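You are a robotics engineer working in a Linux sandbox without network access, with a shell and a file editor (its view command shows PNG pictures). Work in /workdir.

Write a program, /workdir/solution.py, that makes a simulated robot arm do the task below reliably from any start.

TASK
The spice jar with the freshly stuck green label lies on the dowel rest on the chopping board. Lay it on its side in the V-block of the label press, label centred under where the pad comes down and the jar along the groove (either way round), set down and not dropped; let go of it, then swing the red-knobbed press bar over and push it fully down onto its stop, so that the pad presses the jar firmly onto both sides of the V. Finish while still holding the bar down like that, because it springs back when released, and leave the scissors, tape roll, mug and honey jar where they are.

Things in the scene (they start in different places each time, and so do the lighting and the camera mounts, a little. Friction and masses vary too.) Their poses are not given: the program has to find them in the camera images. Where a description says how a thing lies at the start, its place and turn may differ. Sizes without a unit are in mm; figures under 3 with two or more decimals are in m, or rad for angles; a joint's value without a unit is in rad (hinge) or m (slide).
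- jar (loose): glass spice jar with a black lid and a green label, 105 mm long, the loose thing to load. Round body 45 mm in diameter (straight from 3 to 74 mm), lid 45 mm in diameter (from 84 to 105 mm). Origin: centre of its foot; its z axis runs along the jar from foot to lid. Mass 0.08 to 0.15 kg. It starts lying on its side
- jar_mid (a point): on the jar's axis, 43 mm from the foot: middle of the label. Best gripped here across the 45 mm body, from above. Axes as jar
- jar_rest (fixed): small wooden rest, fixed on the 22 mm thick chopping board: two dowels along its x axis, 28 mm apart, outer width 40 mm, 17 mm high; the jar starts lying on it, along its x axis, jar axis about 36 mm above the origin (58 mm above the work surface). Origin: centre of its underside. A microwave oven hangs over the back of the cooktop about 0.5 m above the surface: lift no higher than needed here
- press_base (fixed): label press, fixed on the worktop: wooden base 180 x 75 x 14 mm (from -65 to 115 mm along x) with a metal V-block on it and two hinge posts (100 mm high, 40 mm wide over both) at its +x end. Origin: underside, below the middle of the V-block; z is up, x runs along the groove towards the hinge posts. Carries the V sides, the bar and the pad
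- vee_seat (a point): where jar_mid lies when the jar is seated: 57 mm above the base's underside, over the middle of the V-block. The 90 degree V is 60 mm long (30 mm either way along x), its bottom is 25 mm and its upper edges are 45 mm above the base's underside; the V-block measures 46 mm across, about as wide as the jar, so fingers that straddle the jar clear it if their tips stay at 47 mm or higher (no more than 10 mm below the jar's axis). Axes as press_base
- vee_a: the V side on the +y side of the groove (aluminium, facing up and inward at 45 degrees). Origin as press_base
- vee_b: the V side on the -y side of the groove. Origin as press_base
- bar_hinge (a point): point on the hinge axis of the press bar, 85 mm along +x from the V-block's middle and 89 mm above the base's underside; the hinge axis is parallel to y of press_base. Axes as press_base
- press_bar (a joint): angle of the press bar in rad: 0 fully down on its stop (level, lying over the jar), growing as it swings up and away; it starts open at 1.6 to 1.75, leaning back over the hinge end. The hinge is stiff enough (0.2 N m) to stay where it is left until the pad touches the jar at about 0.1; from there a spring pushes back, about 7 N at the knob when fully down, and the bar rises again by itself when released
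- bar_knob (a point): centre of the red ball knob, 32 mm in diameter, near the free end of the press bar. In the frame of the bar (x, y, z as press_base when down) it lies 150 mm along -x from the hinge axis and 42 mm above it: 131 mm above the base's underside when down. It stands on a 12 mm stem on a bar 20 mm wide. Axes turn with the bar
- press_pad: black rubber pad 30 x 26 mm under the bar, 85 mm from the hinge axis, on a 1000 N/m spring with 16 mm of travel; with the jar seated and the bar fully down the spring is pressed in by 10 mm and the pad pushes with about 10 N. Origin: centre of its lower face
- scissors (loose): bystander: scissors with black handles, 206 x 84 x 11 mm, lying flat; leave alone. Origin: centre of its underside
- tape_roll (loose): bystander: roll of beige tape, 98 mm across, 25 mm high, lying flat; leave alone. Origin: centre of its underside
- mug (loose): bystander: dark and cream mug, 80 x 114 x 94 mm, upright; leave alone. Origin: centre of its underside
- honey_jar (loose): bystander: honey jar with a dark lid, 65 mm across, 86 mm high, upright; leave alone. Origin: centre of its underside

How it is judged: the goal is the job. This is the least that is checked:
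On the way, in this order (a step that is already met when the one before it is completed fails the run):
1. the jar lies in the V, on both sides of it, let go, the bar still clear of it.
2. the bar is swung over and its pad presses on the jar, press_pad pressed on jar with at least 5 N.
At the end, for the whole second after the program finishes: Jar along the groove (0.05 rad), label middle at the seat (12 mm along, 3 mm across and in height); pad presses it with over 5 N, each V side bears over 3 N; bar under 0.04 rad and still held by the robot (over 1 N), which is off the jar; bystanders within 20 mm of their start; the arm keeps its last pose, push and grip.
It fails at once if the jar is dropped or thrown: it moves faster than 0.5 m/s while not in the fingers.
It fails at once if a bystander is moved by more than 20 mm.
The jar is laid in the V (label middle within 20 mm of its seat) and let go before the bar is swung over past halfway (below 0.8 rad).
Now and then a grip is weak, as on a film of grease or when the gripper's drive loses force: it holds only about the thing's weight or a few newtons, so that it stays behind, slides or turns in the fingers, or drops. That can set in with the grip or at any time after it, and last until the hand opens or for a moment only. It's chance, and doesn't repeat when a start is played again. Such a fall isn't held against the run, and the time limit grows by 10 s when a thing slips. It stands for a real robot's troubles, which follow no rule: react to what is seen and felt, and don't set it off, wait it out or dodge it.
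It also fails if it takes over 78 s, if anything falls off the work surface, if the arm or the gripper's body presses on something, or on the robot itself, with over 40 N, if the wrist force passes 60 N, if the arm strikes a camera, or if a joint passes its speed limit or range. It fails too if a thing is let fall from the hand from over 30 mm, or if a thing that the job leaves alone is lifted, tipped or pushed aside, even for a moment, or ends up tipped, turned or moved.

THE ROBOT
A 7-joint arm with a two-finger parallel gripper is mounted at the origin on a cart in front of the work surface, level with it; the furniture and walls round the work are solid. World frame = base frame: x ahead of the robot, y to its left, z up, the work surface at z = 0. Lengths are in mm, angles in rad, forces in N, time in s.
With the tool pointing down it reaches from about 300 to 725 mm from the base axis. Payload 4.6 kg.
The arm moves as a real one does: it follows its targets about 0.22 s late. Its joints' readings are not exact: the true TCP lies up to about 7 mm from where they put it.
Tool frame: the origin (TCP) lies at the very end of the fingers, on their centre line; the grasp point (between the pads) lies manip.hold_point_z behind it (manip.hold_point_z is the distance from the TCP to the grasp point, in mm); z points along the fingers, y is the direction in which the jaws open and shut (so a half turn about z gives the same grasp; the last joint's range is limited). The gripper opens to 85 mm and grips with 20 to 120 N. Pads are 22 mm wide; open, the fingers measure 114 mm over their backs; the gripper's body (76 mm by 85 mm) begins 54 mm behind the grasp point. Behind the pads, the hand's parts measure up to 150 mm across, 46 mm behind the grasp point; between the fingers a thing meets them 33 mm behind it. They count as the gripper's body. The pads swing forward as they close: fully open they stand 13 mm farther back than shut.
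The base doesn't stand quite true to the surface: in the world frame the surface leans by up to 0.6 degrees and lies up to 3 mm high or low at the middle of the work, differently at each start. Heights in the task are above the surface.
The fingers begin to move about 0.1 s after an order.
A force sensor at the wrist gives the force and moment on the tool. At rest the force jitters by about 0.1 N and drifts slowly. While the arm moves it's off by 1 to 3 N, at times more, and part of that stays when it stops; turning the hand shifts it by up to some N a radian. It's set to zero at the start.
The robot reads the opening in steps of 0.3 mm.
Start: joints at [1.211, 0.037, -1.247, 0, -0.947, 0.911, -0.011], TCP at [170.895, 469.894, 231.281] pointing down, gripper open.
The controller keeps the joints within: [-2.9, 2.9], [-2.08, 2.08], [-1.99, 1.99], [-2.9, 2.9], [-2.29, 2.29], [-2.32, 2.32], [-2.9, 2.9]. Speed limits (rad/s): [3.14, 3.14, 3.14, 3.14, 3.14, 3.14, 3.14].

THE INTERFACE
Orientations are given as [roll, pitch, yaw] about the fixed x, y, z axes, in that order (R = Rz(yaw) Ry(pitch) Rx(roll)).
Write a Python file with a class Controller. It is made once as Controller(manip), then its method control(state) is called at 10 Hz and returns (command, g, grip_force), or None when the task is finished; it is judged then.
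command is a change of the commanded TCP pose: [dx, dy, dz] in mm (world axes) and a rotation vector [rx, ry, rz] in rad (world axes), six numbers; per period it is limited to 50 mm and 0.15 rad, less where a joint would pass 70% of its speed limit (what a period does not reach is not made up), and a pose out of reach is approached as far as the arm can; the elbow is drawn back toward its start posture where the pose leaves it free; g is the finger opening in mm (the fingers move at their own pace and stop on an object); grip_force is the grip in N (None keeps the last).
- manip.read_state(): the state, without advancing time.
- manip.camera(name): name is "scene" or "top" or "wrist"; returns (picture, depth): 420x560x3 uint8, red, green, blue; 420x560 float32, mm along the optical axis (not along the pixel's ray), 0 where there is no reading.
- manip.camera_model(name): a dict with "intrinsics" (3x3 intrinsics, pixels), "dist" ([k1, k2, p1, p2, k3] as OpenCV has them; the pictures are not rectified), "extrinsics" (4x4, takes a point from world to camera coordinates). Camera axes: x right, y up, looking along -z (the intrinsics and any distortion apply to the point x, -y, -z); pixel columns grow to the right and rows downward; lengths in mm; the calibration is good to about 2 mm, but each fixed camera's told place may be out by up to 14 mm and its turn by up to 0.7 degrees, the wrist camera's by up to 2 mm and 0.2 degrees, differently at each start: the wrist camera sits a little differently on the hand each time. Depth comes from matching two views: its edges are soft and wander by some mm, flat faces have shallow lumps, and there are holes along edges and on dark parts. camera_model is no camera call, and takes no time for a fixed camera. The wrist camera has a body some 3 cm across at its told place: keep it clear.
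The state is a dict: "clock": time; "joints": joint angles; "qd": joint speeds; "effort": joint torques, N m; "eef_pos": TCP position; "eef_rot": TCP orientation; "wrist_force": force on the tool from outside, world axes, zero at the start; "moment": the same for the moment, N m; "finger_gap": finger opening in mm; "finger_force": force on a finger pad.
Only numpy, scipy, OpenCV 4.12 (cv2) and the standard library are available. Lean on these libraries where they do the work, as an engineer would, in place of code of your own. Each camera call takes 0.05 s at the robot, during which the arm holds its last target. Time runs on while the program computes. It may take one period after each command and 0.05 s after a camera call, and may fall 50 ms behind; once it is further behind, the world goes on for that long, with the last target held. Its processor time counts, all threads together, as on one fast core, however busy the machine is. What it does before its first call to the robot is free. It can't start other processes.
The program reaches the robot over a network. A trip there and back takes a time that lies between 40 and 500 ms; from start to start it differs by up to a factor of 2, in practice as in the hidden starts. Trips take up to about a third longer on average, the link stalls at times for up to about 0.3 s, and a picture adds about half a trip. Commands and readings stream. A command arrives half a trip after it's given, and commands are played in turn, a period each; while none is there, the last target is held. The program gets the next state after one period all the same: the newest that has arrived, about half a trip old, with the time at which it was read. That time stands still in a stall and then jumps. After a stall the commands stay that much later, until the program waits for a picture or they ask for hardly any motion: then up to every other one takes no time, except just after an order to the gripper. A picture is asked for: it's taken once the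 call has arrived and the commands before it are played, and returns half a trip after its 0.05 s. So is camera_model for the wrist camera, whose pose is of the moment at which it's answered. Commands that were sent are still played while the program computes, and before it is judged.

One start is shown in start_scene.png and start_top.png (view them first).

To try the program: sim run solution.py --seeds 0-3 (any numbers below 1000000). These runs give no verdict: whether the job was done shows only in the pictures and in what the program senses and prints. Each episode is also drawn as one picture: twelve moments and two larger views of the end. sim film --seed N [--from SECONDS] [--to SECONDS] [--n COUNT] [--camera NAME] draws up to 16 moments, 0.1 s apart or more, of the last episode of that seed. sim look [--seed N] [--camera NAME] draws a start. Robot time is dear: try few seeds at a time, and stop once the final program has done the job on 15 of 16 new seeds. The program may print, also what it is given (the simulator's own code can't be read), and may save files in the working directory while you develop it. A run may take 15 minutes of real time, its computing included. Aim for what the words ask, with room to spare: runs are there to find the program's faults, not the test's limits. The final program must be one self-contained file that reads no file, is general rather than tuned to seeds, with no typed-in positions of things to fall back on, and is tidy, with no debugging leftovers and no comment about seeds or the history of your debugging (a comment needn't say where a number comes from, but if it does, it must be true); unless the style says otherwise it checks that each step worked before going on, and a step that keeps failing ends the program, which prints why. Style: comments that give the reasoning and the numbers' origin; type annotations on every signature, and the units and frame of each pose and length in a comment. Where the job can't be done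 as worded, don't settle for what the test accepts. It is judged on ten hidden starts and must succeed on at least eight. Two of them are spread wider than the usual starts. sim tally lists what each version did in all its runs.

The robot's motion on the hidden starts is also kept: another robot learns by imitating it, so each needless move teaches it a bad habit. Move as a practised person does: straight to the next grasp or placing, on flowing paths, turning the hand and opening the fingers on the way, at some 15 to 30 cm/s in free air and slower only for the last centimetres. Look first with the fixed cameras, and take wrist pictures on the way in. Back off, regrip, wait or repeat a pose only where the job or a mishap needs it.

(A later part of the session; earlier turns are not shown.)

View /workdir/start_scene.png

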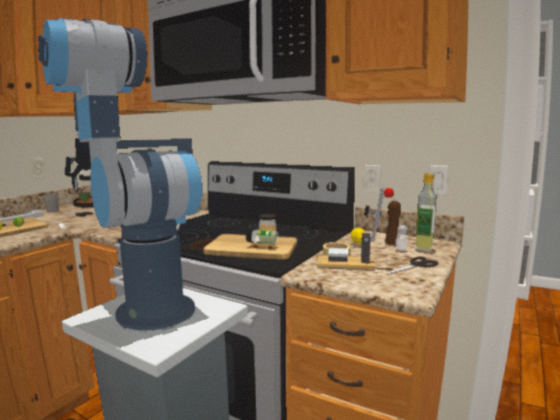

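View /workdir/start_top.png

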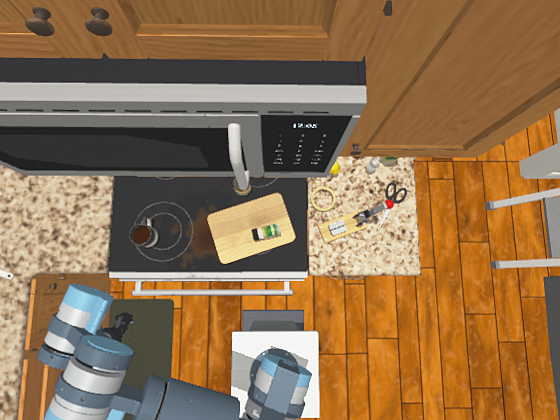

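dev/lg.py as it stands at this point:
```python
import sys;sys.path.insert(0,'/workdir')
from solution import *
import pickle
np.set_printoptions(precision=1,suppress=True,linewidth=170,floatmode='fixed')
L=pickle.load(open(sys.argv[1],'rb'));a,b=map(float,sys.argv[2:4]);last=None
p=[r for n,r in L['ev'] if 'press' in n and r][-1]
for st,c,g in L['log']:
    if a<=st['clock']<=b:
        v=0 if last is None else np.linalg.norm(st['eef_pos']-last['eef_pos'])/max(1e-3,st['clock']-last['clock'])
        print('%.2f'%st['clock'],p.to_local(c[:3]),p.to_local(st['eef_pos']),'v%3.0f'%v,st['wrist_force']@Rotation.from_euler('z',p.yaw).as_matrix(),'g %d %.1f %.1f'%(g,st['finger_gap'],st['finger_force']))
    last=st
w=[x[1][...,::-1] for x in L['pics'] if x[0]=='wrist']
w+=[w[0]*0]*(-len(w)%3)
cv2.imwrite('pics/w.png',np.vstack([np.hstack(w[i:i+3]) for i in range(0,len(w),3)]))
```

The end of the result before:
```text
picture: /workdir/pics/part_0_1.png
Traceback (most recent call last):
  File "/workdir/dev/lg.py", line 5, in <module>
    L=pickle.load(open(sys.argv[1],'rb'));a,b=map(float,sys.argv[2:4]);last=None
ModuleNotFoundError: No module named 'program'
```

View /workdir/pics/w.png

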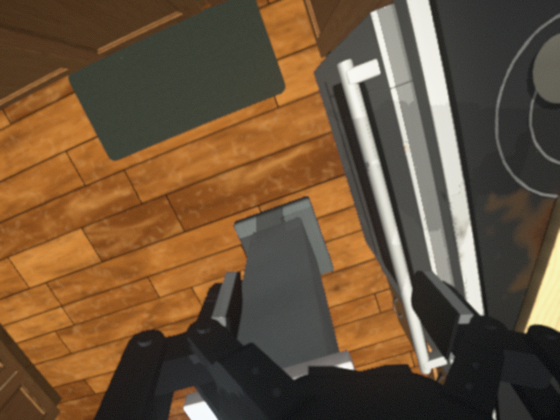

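```bash
cd /workdir; sed -i 's/^import pickle/import pickle,solution;sys.modules["program"]=solution/' dev/lg.py; python3 dev/lg.py data/r218382_1224.pk 0 20
```

View /workdir/pics/w.png

View /workdir/pics/part_0_1.png

```text
0.28 [-711.2 -312.4  224.6] [-712.0 -314.9  226.1] v  0 [0.2 0.1 0.1] g 85 85.4 0.0
0.47 [-709.0 -305.2  220.1] [-712.0 -314.9  226.2] v  0 [ 0.1  0.0 -0.2] g 85 85.4 0.0
0.57 [-705.3 -293.0  212.6] [-712.0 -314.9  226.2] v  0 [-0.1  0.0 -0.2] g 85 85.4 0.0
0.68 [-700.1 -275.8  202.3] [-711.8 -314.4  226.1] v  6 [-0.2 -0.6  0.4] g 85 84.9 0.0
0.78 [-693.6 -254.5  190.2] [-711.0 -311.4  224.2] v 36 [-0.2 -1.0  0.5] g 85 84.9 0.0
0.88 [-687.0 -232.8  178.3] [-709.0 -305.1  220.2] v 77 [-0.1 -0.6  0.0] g 85 84.9 0.0
0.97 [-680.4 -210.8  166.9] [-706.0 -294.3  213.8] v130 [ 0.1 -1.3 -0.1] g 85 84.9 0.0
1.07 [-673.6 -188.6  156.1] [-701.7 -278.9  205.1] v181 [-0.9 -0.6  0.5] g 85 84.9 0.0
1.18 [-666.8 -166.1  145.9] [-696.2 -260.3  194.6] v221 [0.6 0.0 0.1] g 85 84.9 0.0
1.27 [-659.9 -143.4  136.3] [-690.1 -239.8  183.3] v242 [ 0.0 -0.5  0.0] g 85 84.9 0.0
1.38 [-652.9 -120.3  127.6] [-683.7 -218.4  172.1] v250 [-1.1  0.0 -0.8] g 85 84.9 0.0
1.48 [-645.8  -97.0  119.8] [-677.1 -196.5  161.2] v254 [-0.2  0.3  0.3] g 85 84.9 0.0
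1.57 [-638.6  -73.4  113.0] [-670.3 -174.2  150.8] v255 [-0.3 -0.1 -0.1] g 85 84.9 0.0
1.68 [-631.4  -49.5  107.5] [-662.9 -151.9  140.5] v256 [ 0.6  0.1 -0.2] g 85 84.9 0.0
1.77 [-624.1  -25.6  103.3] [-655.8 -129.2  131.3] v255 [-1.0 -0.0 -0.4] g 85 84.9 0.0
1.88 [-618.2   -6.0  101.1] [-648.9 -105.9  123.3] v256 [0.2 0.6 0.1] g 85 84.9 0.0
1.98 [-613.9    8.1  100.3] [-642.1  -82.1  116.2] v257 [ 0.8  0.6 -0.1] g 85 84.9 0.0
2.08 [-611.3   16.5  100.1] [-634.9  -58.5  110.3] v254 [ 0.2  0.9 -0.4] g 85 84.9 0.0
2.17 [-610.5   19.3  100.0] [-627.9  -35.7  105.8] v243 [ 0.2  0.1 -0.1] g 85 84.9 0.0
2.27 [-610.5   19.3  100.0] [-621.6  -15.9  102.8] v210 [-0.4  1.8  0.2] g 85 84.9 0.0
2.38 [-610.5   19.3  100.0] [-616.6   -0.5  101.2] v163 [ 0.7  0.8 -0.1] g 85 84.9 0.0
2.48 [-610.5   19.3  100.0] [-613.5    9.8  100.6] v108 [ 0.2  1.0 -0.3] g 85 84.9 0.0
2.58 [-609.4   21.8  100.0] [-611.8   15.3  100.4] v 57 [0.3 1.1 0.1] g 66 84.9 0.0
2.91 [-606.4   28.7   98.8] [-610.8   19.1  100.3] v 12 [0.4 1.0 0.0] g 66 84.9 0.0
3.01 [-604.5   33.3   94.9] [-610.7   19.3  100.3] v  2 [0.2 0.8 0.1] g 66 84.9 0.0
3.11 [-604.3   33.7   88.2] [-610.4   20.1  100.3] v  9 [-0.4  1.0 -0.0] g 66 75.0 0.0
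3.21 [-604.3   33.7   77.7] [-609.2   22.9   99.9] v 31 [ 0.4  0.6 -0.0] g 66 65.9 0.0
3.31 [-604.3   33.7   68.6] [-607.4   27.3   98.5] v 50 [0.5 1.3 0.0] g 66 65.9 0.0
3.41 [-604.3   33.7   61.5] [-605.5   30.5   95.2] v 50 [0.7 0.3 0.1] g 66 65.9 0.0
3.51 [-604.3   33.7   56.4] [-605.2   33.0   89.7] v 60 [-0.1  1.5 -0.1] g 66 65.9 0.0
3.61 [-604.3   33.7   53.4] [-604.8   33.6   81.2] v 85 [-0.1  0.8 -0.8] g 66 65.9 0.0
3.71 [-604.3   33.7   52.4] [-604.6   33.7   72.6] v 86 [ 0.6  0.9 -0.2] g 66 65.9 0.0
3.81 [-604.3   33.7   52.4] [-604.5   33.7   65.3] v 73 [ 0.3  1.1 -0.5] g 66 65.9 0.0
3.91 [-604.3   33.7   52.4] [-604.4   33.8   59.7] v 56 [-0.0  1.3 -0.4] g 0 65.9 0.0
4.01 [-604.3   33.7   52.4] [-604.4   33.8   56.0] v 37 [-0.3  1.0 -0.1] g 0 65.9 0.0
4.11 [-604.3   33.7   52.4] [-604.4   33.8   54.1] v 19 [0.0 1.1 0.1] g 0 65.9 0.0
4.21 [-604.3   33.7   52.4] [-604.5   33.9   53.3] v  8 [0.2 1.1 0.0] g 0 56.6 0.0
4.31 [-604.2   33.7   55.6] [-604.6   33.8   53.0] v  3 [-1.5 -3.9 11.7] g 0 44.3 31.6
4.41 [-603.7   33.7   65.3] [-604.7   33.7   53.0] v  2 [-0.8 -2.5  7.4] g 0 44.3 31.2
4.51 [-600.9   33.7   81.2] [-604.7   33.7   53.0] v  0 [-0.2 -3.1  7.3] g 0 44.3 31.2
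4.61 [-593.4   33.7   97.8] [-604.7   33.7   53.0] v  0 [-0.7 -3.3  4.8] g 0 44.3 31.0
4.71 [-582.3   33.7  108.0] [-604.5   33.6   55.5] v 26 [ 0.5  0.8 -1.9] g 0 44.3 30.8
4.81 [-567.0   33.7  113.1] [-603.5   33.4   64.2] v 88 [ 0.6  0.8 -2.1] g 0 44.3 30.8
4.91 [-545.6   33.6  113.6] [-600.7   33.8   77.6] v136 [-0.1  1.7 -1.4] g 0 44.3 30.8
5.01 [-519.5   33.6  113.6] [-594.5   34.1   91.5] v152 [ 0.1  1.7 -1.0] g 0 44.3 30.8
5.11 [-493.0   33.6  113.6] [-584.9   34.7  103.0] v151 [-0.3  0.2 -1.2] g 0 44.3 30.8
5.21 [-466.5   33.5  113.6] [-569.9   34.3  109.7] v164 [ 0.4  1.1 -1.5] g 0 44.3 30.8
5.31 [-440.0   33.5  113.6] [-550.5   34.5  112.8] v196 [ 0.4  1.2 -2.0] g 0 44.3 30.8
5.41 [-413.5   33.4  113.6] [-527.2   34.6  114.2] v233 [-1.1 -0.0 -2.3] g 0 44.3 30.8
5.51 [-387.0   33.4  113.6] [-502.0   34.7  114.7] v252 [ 0.7  0.2 -0.6] g 0 44.3 30.7
5.61 [-360.5   33.3  113.6] [-476.0   34.7  115.0] v260 [-0.6  0.6 -0.9] g 0 44.3 30.7
5.71 [-334.0   33.3  113.6] [-449.7   34.7  115.0] v263 [ 1.0  0.9 -0.4] g 0 44.3 30.7
5.81 [-307.5   33.3  113.6] [-423.3   34.7  115.0] v264 [ 0.1  1.0 -0.7] g 0 44.3 30.7
5.91 [-281.0   33.2  113.6] [-396.9   34.6  115.0] v265 [ 0.3  0.7 -0.9] g 0 44.3 30.7
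6.01 [-254.5   33.2  113.6] [-370.4   34.6  114.9] v265 [-0.8  0.2 -0.4] g 0 44.3 30.7
6.11 [-228.0   33.1  113.6] [-343.9   34.5  114.9] v265 [-0.4  0.2 -0.9] g 0 44.3 30.7
6.21 [-201.5   33.1  113.6] [-317.5   34.5  114.8] v264 [ 0.4 -1.0 -0.8] g 0 44.3 30.7
6.31 [-175.0   33.0  113.6] [-291.0   34.4  114.8] v264 [ 0.8 -1.2 -1.4] g 0 44.3 30.7
6.41 [-148.5   33.0  113.6] [-264.6   34.3  114.8] v264 [-0.2 -0.6 -1.4] g 0 44.3 30.7
6.51 [-122.0   33.0  113.6] [-238.2   34.3  114.8] v264 [ 0.5 -2.1 -1.6] g 0 44.3 30.7
6.61 [-95.5  32.9 113.6] [-211.8   33.8  114.6] v264 [-0.1 -1.0 -1.3] g 0 44.3 30.7
6.71 [-69.2  32.9 113.6] [-185.4   33.4  114.3] v264 [-0.2  0.3 -0.4] g 0 44.3 30.7
6.81 [-46.9  32.8 113.6] [-159.0   33.4  114.3] v264 [ 0.7 -0.2 -1.3] g 0 44.3 30.7
6.91 [-31.0  32.8 113.6] [-132.6   33.3  114.3] v264 [-0.7 -1.7 -0.6] g 0 44.3 30.7
7.01 [-22.8  32.8 113.6] [-106.3   33.3  114.4] v263 [ 0.2 -1.1 -0.5] g 0 44.3 30.7
7.11 [-18.2  32.8 113.6] [-80.9  33.2 114.4] v253 [-0.4 -1.4 -0.6] g 0 44.3 30.7
7.21 [-18.2  32.8 113.6] [-58.7  32.9 114.4] v223 [ 0.3 -1.5 -0.8] g 0 44.3 30.7
7.31 [-18.2  32.8 113.6] [-41.5  32.6 114.3] v171 [ 0.2 -0.9 -1.1] g 0 44.3 30.7
7.41 [-18.2  32.8 113.6] [-30.0  32.3 114.3] v115 [ 0.0 -1.7 -0.8] g 0 44.3 30.7
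7.51 [-16.9  29.9 113.6] [-23.4  32.5 114.2] v 66 [-0.1 -1.5 -1.4] g 0 44.3 30.7
7.85 [-13.0  21.4 112.9] [-18.8  32.8 113.9] v 14 [-0.2 -1.2 -1.3] g 0 44.3 30.7
7.95 [ -7.3   8.9 109.3] [-18.6  32.8 113.9] v  2 [-0.5 -1.1 -1.2] g 0 44.3 30.7
8.05 [ -4.0   1.6 102.3] [-17.8  32.4 114.1] v 10 [-0.7 -0.8 -1.4] g 0 44.3 30.7
8.15 [-3.1 -0.4 92.3] [-15.6  28.9 114.0] v 41 [-0.0 -1.1 -1.0] g 0 44.3 30.7
8.25 [-3.1 -0.4 79.3] [-12.4  21.4 112.5] v 83 [ 0.3 -0.8 -0.8] g 0 44.3 30.7
8.35 [-3.1 -0.4 68.4] [ -8.7  12.6 109.0] v102 [ 0.8 -2.0 -0.2] g 0 44.3 30.7
8.45 [-3.1 -0.4 60.0] [ -5.7   5.9 102.7] v 96 [ 0.2 -2.1 -0.3] g 0 44.3 30.7
8.55 [-3.1 -0.4 53.9] [-4.4  1.8 93.4] v102 [ 0.3 -1.6 -1.3] g 0 44.3 30.7
8.65 [-3.1 -0.4 50.3] [-3.7  0.6 83.4] v101 [ 1.2 -1.2 -1.7] g 0 44.3 30.7
8.75 [-3.1 -0.4 49.1] [-3.4  0.1 73.2] v101 [-0.2 -0.7 -1.0] g 0 44.3 30.7
8.85 [-3.1 -0.4 49.1] [-3.4 -0.2 64.5] v 88 [-0.3 -1.7 -1.7] g 0 44.3 30.7
8.95 [-3.1 -0.4 49.1] [-3.3 -0.3 57.8] v 67 [ 0.4 -2.1 -1.4] g 0 44.3 30.7
9.05 [-3.1 -0.4 49.1] [-3.3 -0.3 53.4] v 44 [ 0.4 -1.6 -1.2] g 0 44.3 30.7
9.15 [-3.1 -0.4 49.1] [-3.3 -0.3 51.1] v 23 [ 0.0 -1.1 -1.1] g 0 44.3 30.7
9.25 [-3.1 -0.4 48.5] [-3.2 -0.3 50.1] v 10 [-0.1 -1.3 -0.9] g 0 44.3 30.7
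9.35 [-3.1 -0.4 48.0] [-3.2 -0.4 49.7] v  4 [-0.0 -2.1  0.4] g 0 44.3 30.9
9.45 [-3.1 -0.4 47.8] [-3.3 -0.4 49.5] v  2 [-0.2 -3.0  1.2] g 0 44.3 31.0
9.55 [-3.1 -0.4 47.8] [-3.3 -0.5 49.3] v  2 [-0.3 -4.1  2.8] g 0 44.3 31.1
9.65 [-3.1 -0.4 47.8] [-3.3 -0.6 48.9] v  4 [-0.0 -6.0  5.4] g 66 44.3 31.3
9.75 [-3.1 -0.4 47.8] [-3.3 -0.8 48.6] v  4 [ 0.0 -8.0  7.5] g 66 44.3 31.5
9.85 [-3.1 -0.4 47.8] [-3.4 -0.9 48.4] v  2 [-0.4 -8.5  8.9] g 66 44.3 31.6
9.95 [-3.0 -0.4 50.9] [-3.0 -0.0 48.2] v  9 [ 0.1 -1.2  0.5] g 66 53.7 0.0
10.05 [-2.9 -0.4 59.9] [-2.9  0.1 48.1] v  2 [ 0.1 -1.4  0.2] g 66 65.7 0.0
10.15 [-2.6 -0.4 74.9] [-2.9  0.0 48.1] v  1 [ 0.1 -1.3  0.3] g 66 65.9 0.0
10.25 [-2.2 -0.4 95.9] [-3.0 -0.1 48.1] v  2 [ 0.0 -1.7  0.3] g 66 65.9 0.0
10.35 [ -1.6  -0.3 121.5] [-3.2 -0.5 51.1] v 30 [ 0.4 -1.2 -0.6] g 66 65.9 0.0
10.45 [ -1.0  -0.2 147.5] [-3.2 -0.5 59.3] v 82 [-0.5 -1.5 -0.9] g 66 65.9 0.0
10.55 [  0.3  -0.1 173.4] [-3.0 -0.1 72.9] v136 [ 0.1 -0.8  0.0] g 66 65.9 0.0
10.65 [  2.6  -0.0 199.2] [-2.5  0.3 91.8] v189 [ 0.5 -0.7  0.4] g 66 65.9 0.0
10.75 [  5.8  -0.0 224.4] [ -1.7   0.6 114.5] v227 [ 1.0 -1.4  0.8] g 66 65.9 0.0
10.85 [  9.9   0.0 244.6] [ -0.8   0.9 139.0] v246 [ 0.9 -1.7 -0.8] g 66 65.9 0.0
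10.95 [ 17.9  -0.0 259.5] [  0.5   1.1 164.4] v254 [ 0.6 -0.4 -0.0] g 66 65.9 0.0
11.05 [ 30.5  -0.0 270.3] [  2.2   1.4 190.2] v258 [-0.6  0.1  0.2] g 66 65.9 0.0
11.15 [ 48.2   0.0 277.2] [  5.0   1.6 214.8] v248 [-0.3 -1.9 -0.1] g 66 65.9 0.0
11.25 [ 63.0   0.0 279.5] [  9.2   1.2 235.6] v213 [-0.7 -1.1  0.8] g 66 65.9 0.0
11.35 [ 72.0   0.0 280.0] [ 16.2   0.6 252.2] v180 [-0.2 -1.7  0.7] g 66 65.9 0.0
11.45 [ 75.0   0.0 280.0] [ 27.5   0.7 264.8] v169 [ 0.1 -1.3 -0.5] g 66 65.9 0.0
11.55 [ 75.0   0.0 280.0] [ 41.5   0.7 273.1] v163 [-0.0 -1.3  0.4] g 66 65.9 0.0
11.65 [ 75.0   0.0 280.0] [ 54.7   0.5 277.6] v140 [ 0.2 -1.0  1.2] g 66 65.9 0.0
11.75 [ 75.0   0.0 280.0] [ 64.7   0.4 279.4] v101 [ 1.1 -1.0  0.4] g 66 65.9 0.0
11.85 [ 80.4  -0.2 280.0] [ 70.3   0.1 279.9] v 56 [ 0.5 -1.5  0.5] g 0 65.9 0.0
12.24 [ 87.4  -0.4 279.9] [ 74.5   0.1 280.3] v 11 [-0.2 -1.2 -0.0] g 0 65.9 0.0
12.34 [102.0  -1.0 279.4] [ 74.7   0.1 280.2] v  2 [-0.3 -1.1 -0.0] g 0 65.9 0.0
12.44 [119.7  -1.6 278.3] [ 76.0  -0.2 280.3] v 14 [-0.8 -1.7  0.2] g 0 55.3 0.0
12.54 [137.2  -2.2 276.2] [ 80.4   0.0 280.3] v 44 [-0.9 -1.1  0.2] g 0 40.3 0.0
12.64 [154.6  -2.9 272.5] [ 88.3  -0.2 280.0] v 79 [-0.8 -1.5  0.4] g 0 25.4 0.0
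12.74 [170.1  -3.4 266.1] [100.7  -0.6 279.4] v125 [ 0.0 -1.3  0.6] g 0 10.1 0.0
12.84 [178.6  -3.7 257.9] [116.1  -1.1 278.2] v154 [-0.3 -1.9  0.3] g 0 0.0 0.0
12.94 [180.6  -3.8 247.8] [132.8  -1.7 276.1] v168 [ 0.1 -1.1 -0.0] g 0 0.0 0.0
13.04 [179.4  -3.7 233.7] [149.7  -2.7 272.4] v173 [ 0.5 -0.8  0.5] g 0 0.0 0.0
13.14 [176.0  -3.6 225.5] [163.9  -3.4 266.8] v152 [ 1.0 -0.8  0.0] g 0 0.0 0.0
13.24 [170.7  -3.5 224.7] [172.9  -3.7 259.6] v116 [ 0.2 -1.2 -0.4] g 0 0.0 0.0
13.34 [160.6  -3.2 228.4] [177.1  -3.7 249.9] v106 [ 0.3 -0.7 -0.1] g 0 0.0 0.0
13.44 [144.2  -2.8 233.1] [177.6  -3.7 239.0] v108 [-0.5 -1.4 -0.3] g 0 0.0 0.0
13.54 [126.0  -2.6 237.9] [176.1  -3.6 231.5] v 77 [ 0.0 -1.3 -0.9] g 0 0.0 0.0
13.64 [107.6  -2.5 241.2] [170.8  -3.6 228.6] v 61 [ 0.6 -1.4 -1.3] g 0 0.0 0.0
13.74 [ 89.1  -2.4 242.2] [161.3  -3.1 229.7] v 96 [ 0.4 -1.5 -0.5] g 0 0.0 0.0
13.84 [ 70.6  -2.2 241.6] [147.9  -2.4 233.5] v139 [ 3.7 -2.6  3.1] g 0 0.0 1.6
13.94 [ 52.3  -2.0 239.2] [131.6  -1.7 237.3] v167 [ 2.5 -2.9  1.9] g 0 0.0 1.2
14.04 [ 34.3  -1.7 234.9] [113.8  -1.5 240.0] v181 [ 1.2 -0.5  1.5] g 0 -0.0 0.9
14.14 [ 16.9  -1.2 228.4] [ 95.4  -1.4 241.2] v184 [ 0.8 -0.0 -1.0] g 0 -0.0 0.6
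14.24 [  0.4  -0.7 219.8] [ 76.8  -1.4 240.7] v186 [ 1.5 -0.9 -1.3] g 0 -0.0 0.6
14.34 [-14.9  -0.1 209.4] [ 58.5  -1.2 238.9] v184 [ 1.2 -1.1 -0.4] g 0 0.0 0.5
14.44 [-28.7   0.5 197.6] [ 40.4  -0.8 235.2] v184 [ 0.7 -1.1 -1.2] g 0 0.0 0.4
14.54 [-40.0   1.0 186.4] [ 22.9  -0.8 229.4] v185 [ 1.1 -0.7  0.2] g 0 0.0 0.3
14.64 [-49.1   1.3 176.3] [  6.4  -0.5 221.7] v182 [ 1.1 -1.2 -0.0] g 0 0.0 0.3
14.74 [-55.3   1.6 167.1] [ -9.0   0.1 212.1] v181 [ 1.0 -1.4  0.1] g 0 0.0 0.3
14.84 [-59.5   1.7 159.5] [-22.9   0.7 201.6] v174 [ 0.1 -1.7 -0.4] g 0 0.0 0.2
14.94 [-62.2   1.8 154.0] [-34.7   1.2 191.1] v158 [ 0.9 -1.7  0.3] g 0 0.0 0.2
15.04 [-63.6   1.8 150.8] [-44.2   1.5 180.9] v140 [ 0.3 -1.8  0.3] g 0 0.0 0.1
15.14 [-64.3   1.8 149.4] [-51.5   1.6 171.3] v120 [-0.3 -1.8  0.2] g 0 0.0 0.1
15.24 [-64.3   1.8 149.4] [-56.8   1.3 163.1] v 98 [ 0.1 -0.3  0.5] g 0 -0.0 0.4
15.34 [-64.3   1.8 149.4] [-60.2   1.3 157.3] v 68 [ 1.8 -1.7  1.4] g 0 -0.0 0.9
15.44 [-64.3   1.8 149.4] [-62.2   1.5 153.4] v 43 [ 2.3 -2.0  2.8] g 0 0.0 1.3
15.54 [-64.3   1.8 149.4] [-63.3   1.6 151.3] v 24 [ 2.8 -2.5  3.0] g 0 0.0 1.4
15.64 [-64.4   1.9 148.8] [-63.8   1.7 150.4] v 11 [ 3.2 -2.5  3.2] g 0 0.0 1.5
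15.74 [-64.6   1.9 148.4] [-64.0   1.7 150.0] v  5 [ 3.0 -2.7  3.5] g 0 0.0 1.6
15.84 [-64.6   1.9 148.2] [-64.1   1.8 149.8] v  2 [ 2.8 -3.0  3.3] g 0 0.0 1.6
15.94 [-64.7   1.9 147.9] [-64.2   1.8 149.6] v  3 [ 2.6 -3.1  3.6] g 0 0.0 1.7
16.04 [-64.8   1.9 147.5] [-64.4   1.8 149.2] v  4 [ 2.7 -3.1  3.9] g 0 0.0 1.8
16.14 [-64.9   1.9 147.2] [-64.5   1.8 148.8] v  4 [ 2.4 -3.2  4.0] g 0 0.0 1.9
16.24 [-65.0   1.9 146.8] [-64.7   1.8 148.5] v  3 [ 2.9 -3.7  4.1] g 0 0.0 1.9
16.34 [-65.1   1.9 146.5] [-64.8   1.8 148.2] v  3 [ 2.9 -3.7  4.1] g 0 0.0 1.9
16.44 [-65.2   1.9 146.2] [-64.9   1.9 147.9] v  4 [ 3.0 -4.2  4.3] g 0 0.0 2.0
16.54 [-65.3   1.9 145.8] [-65.0   1.9 147.5] v  4 [ 2.7 -4.2  4.6] g 0 0.0 2.2
16.64 [-65.4   1.9 145.5] [-65.2   1.9 147.2] v  4 [ 2.3 -4.3  5.0] g 0 0.0 2.3
16.74 [-65.5   1.9 145.1] [-65.3   1.9 146.9] v  3 [ 2.4 -4.4  5.2] g 0 0.0 2.4
16.84 [-65.6   1.9 144.8] [-65.4   1.9 146.5] v  3 [ 2.0 -4.3  5.2] g 0 0.0 2.5
16.94 [-65.6   1.9 144.7] [-65.4   1.9 146.4] v  2 [ 3.3 -6.2  9.9] g 0 0.0 4.8
17.04 [-65.7   1.9 144.5] [-65.5   1.9 146.3] v  1 [ 4.2 -7.4 13.9] g 0 0.0 6.6
17.14 [-65.7   1.9 144.5] [-65.5   2.0 146.2] v  1 [ 4.4 -8.3 17.4] g 0 0.0 8.4
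17.24 [-65.7   1.9 144.5] [-65.5   2.0 146.1] v  1 [ 5.1 -9.3 20.4] g 0 0.0 9.9
17.34 [-65.7   1.9 144.5] [-65.5   2.0 146.0] v  1 [  5.5 -10.1  22.4] g 0 0.0 10.9
17.44 [-65.7   1.9 144.5] [-65.5   2.0 146.0] v  0 [  5.7 -10.6  23.4] g 0 0.0 11.5
17.54 [-65.7   1.9 144.5] [-65.5   2.0 146.0] v  0 [  5.8 -10.7  24.2] g 0 0.0 11.7
```

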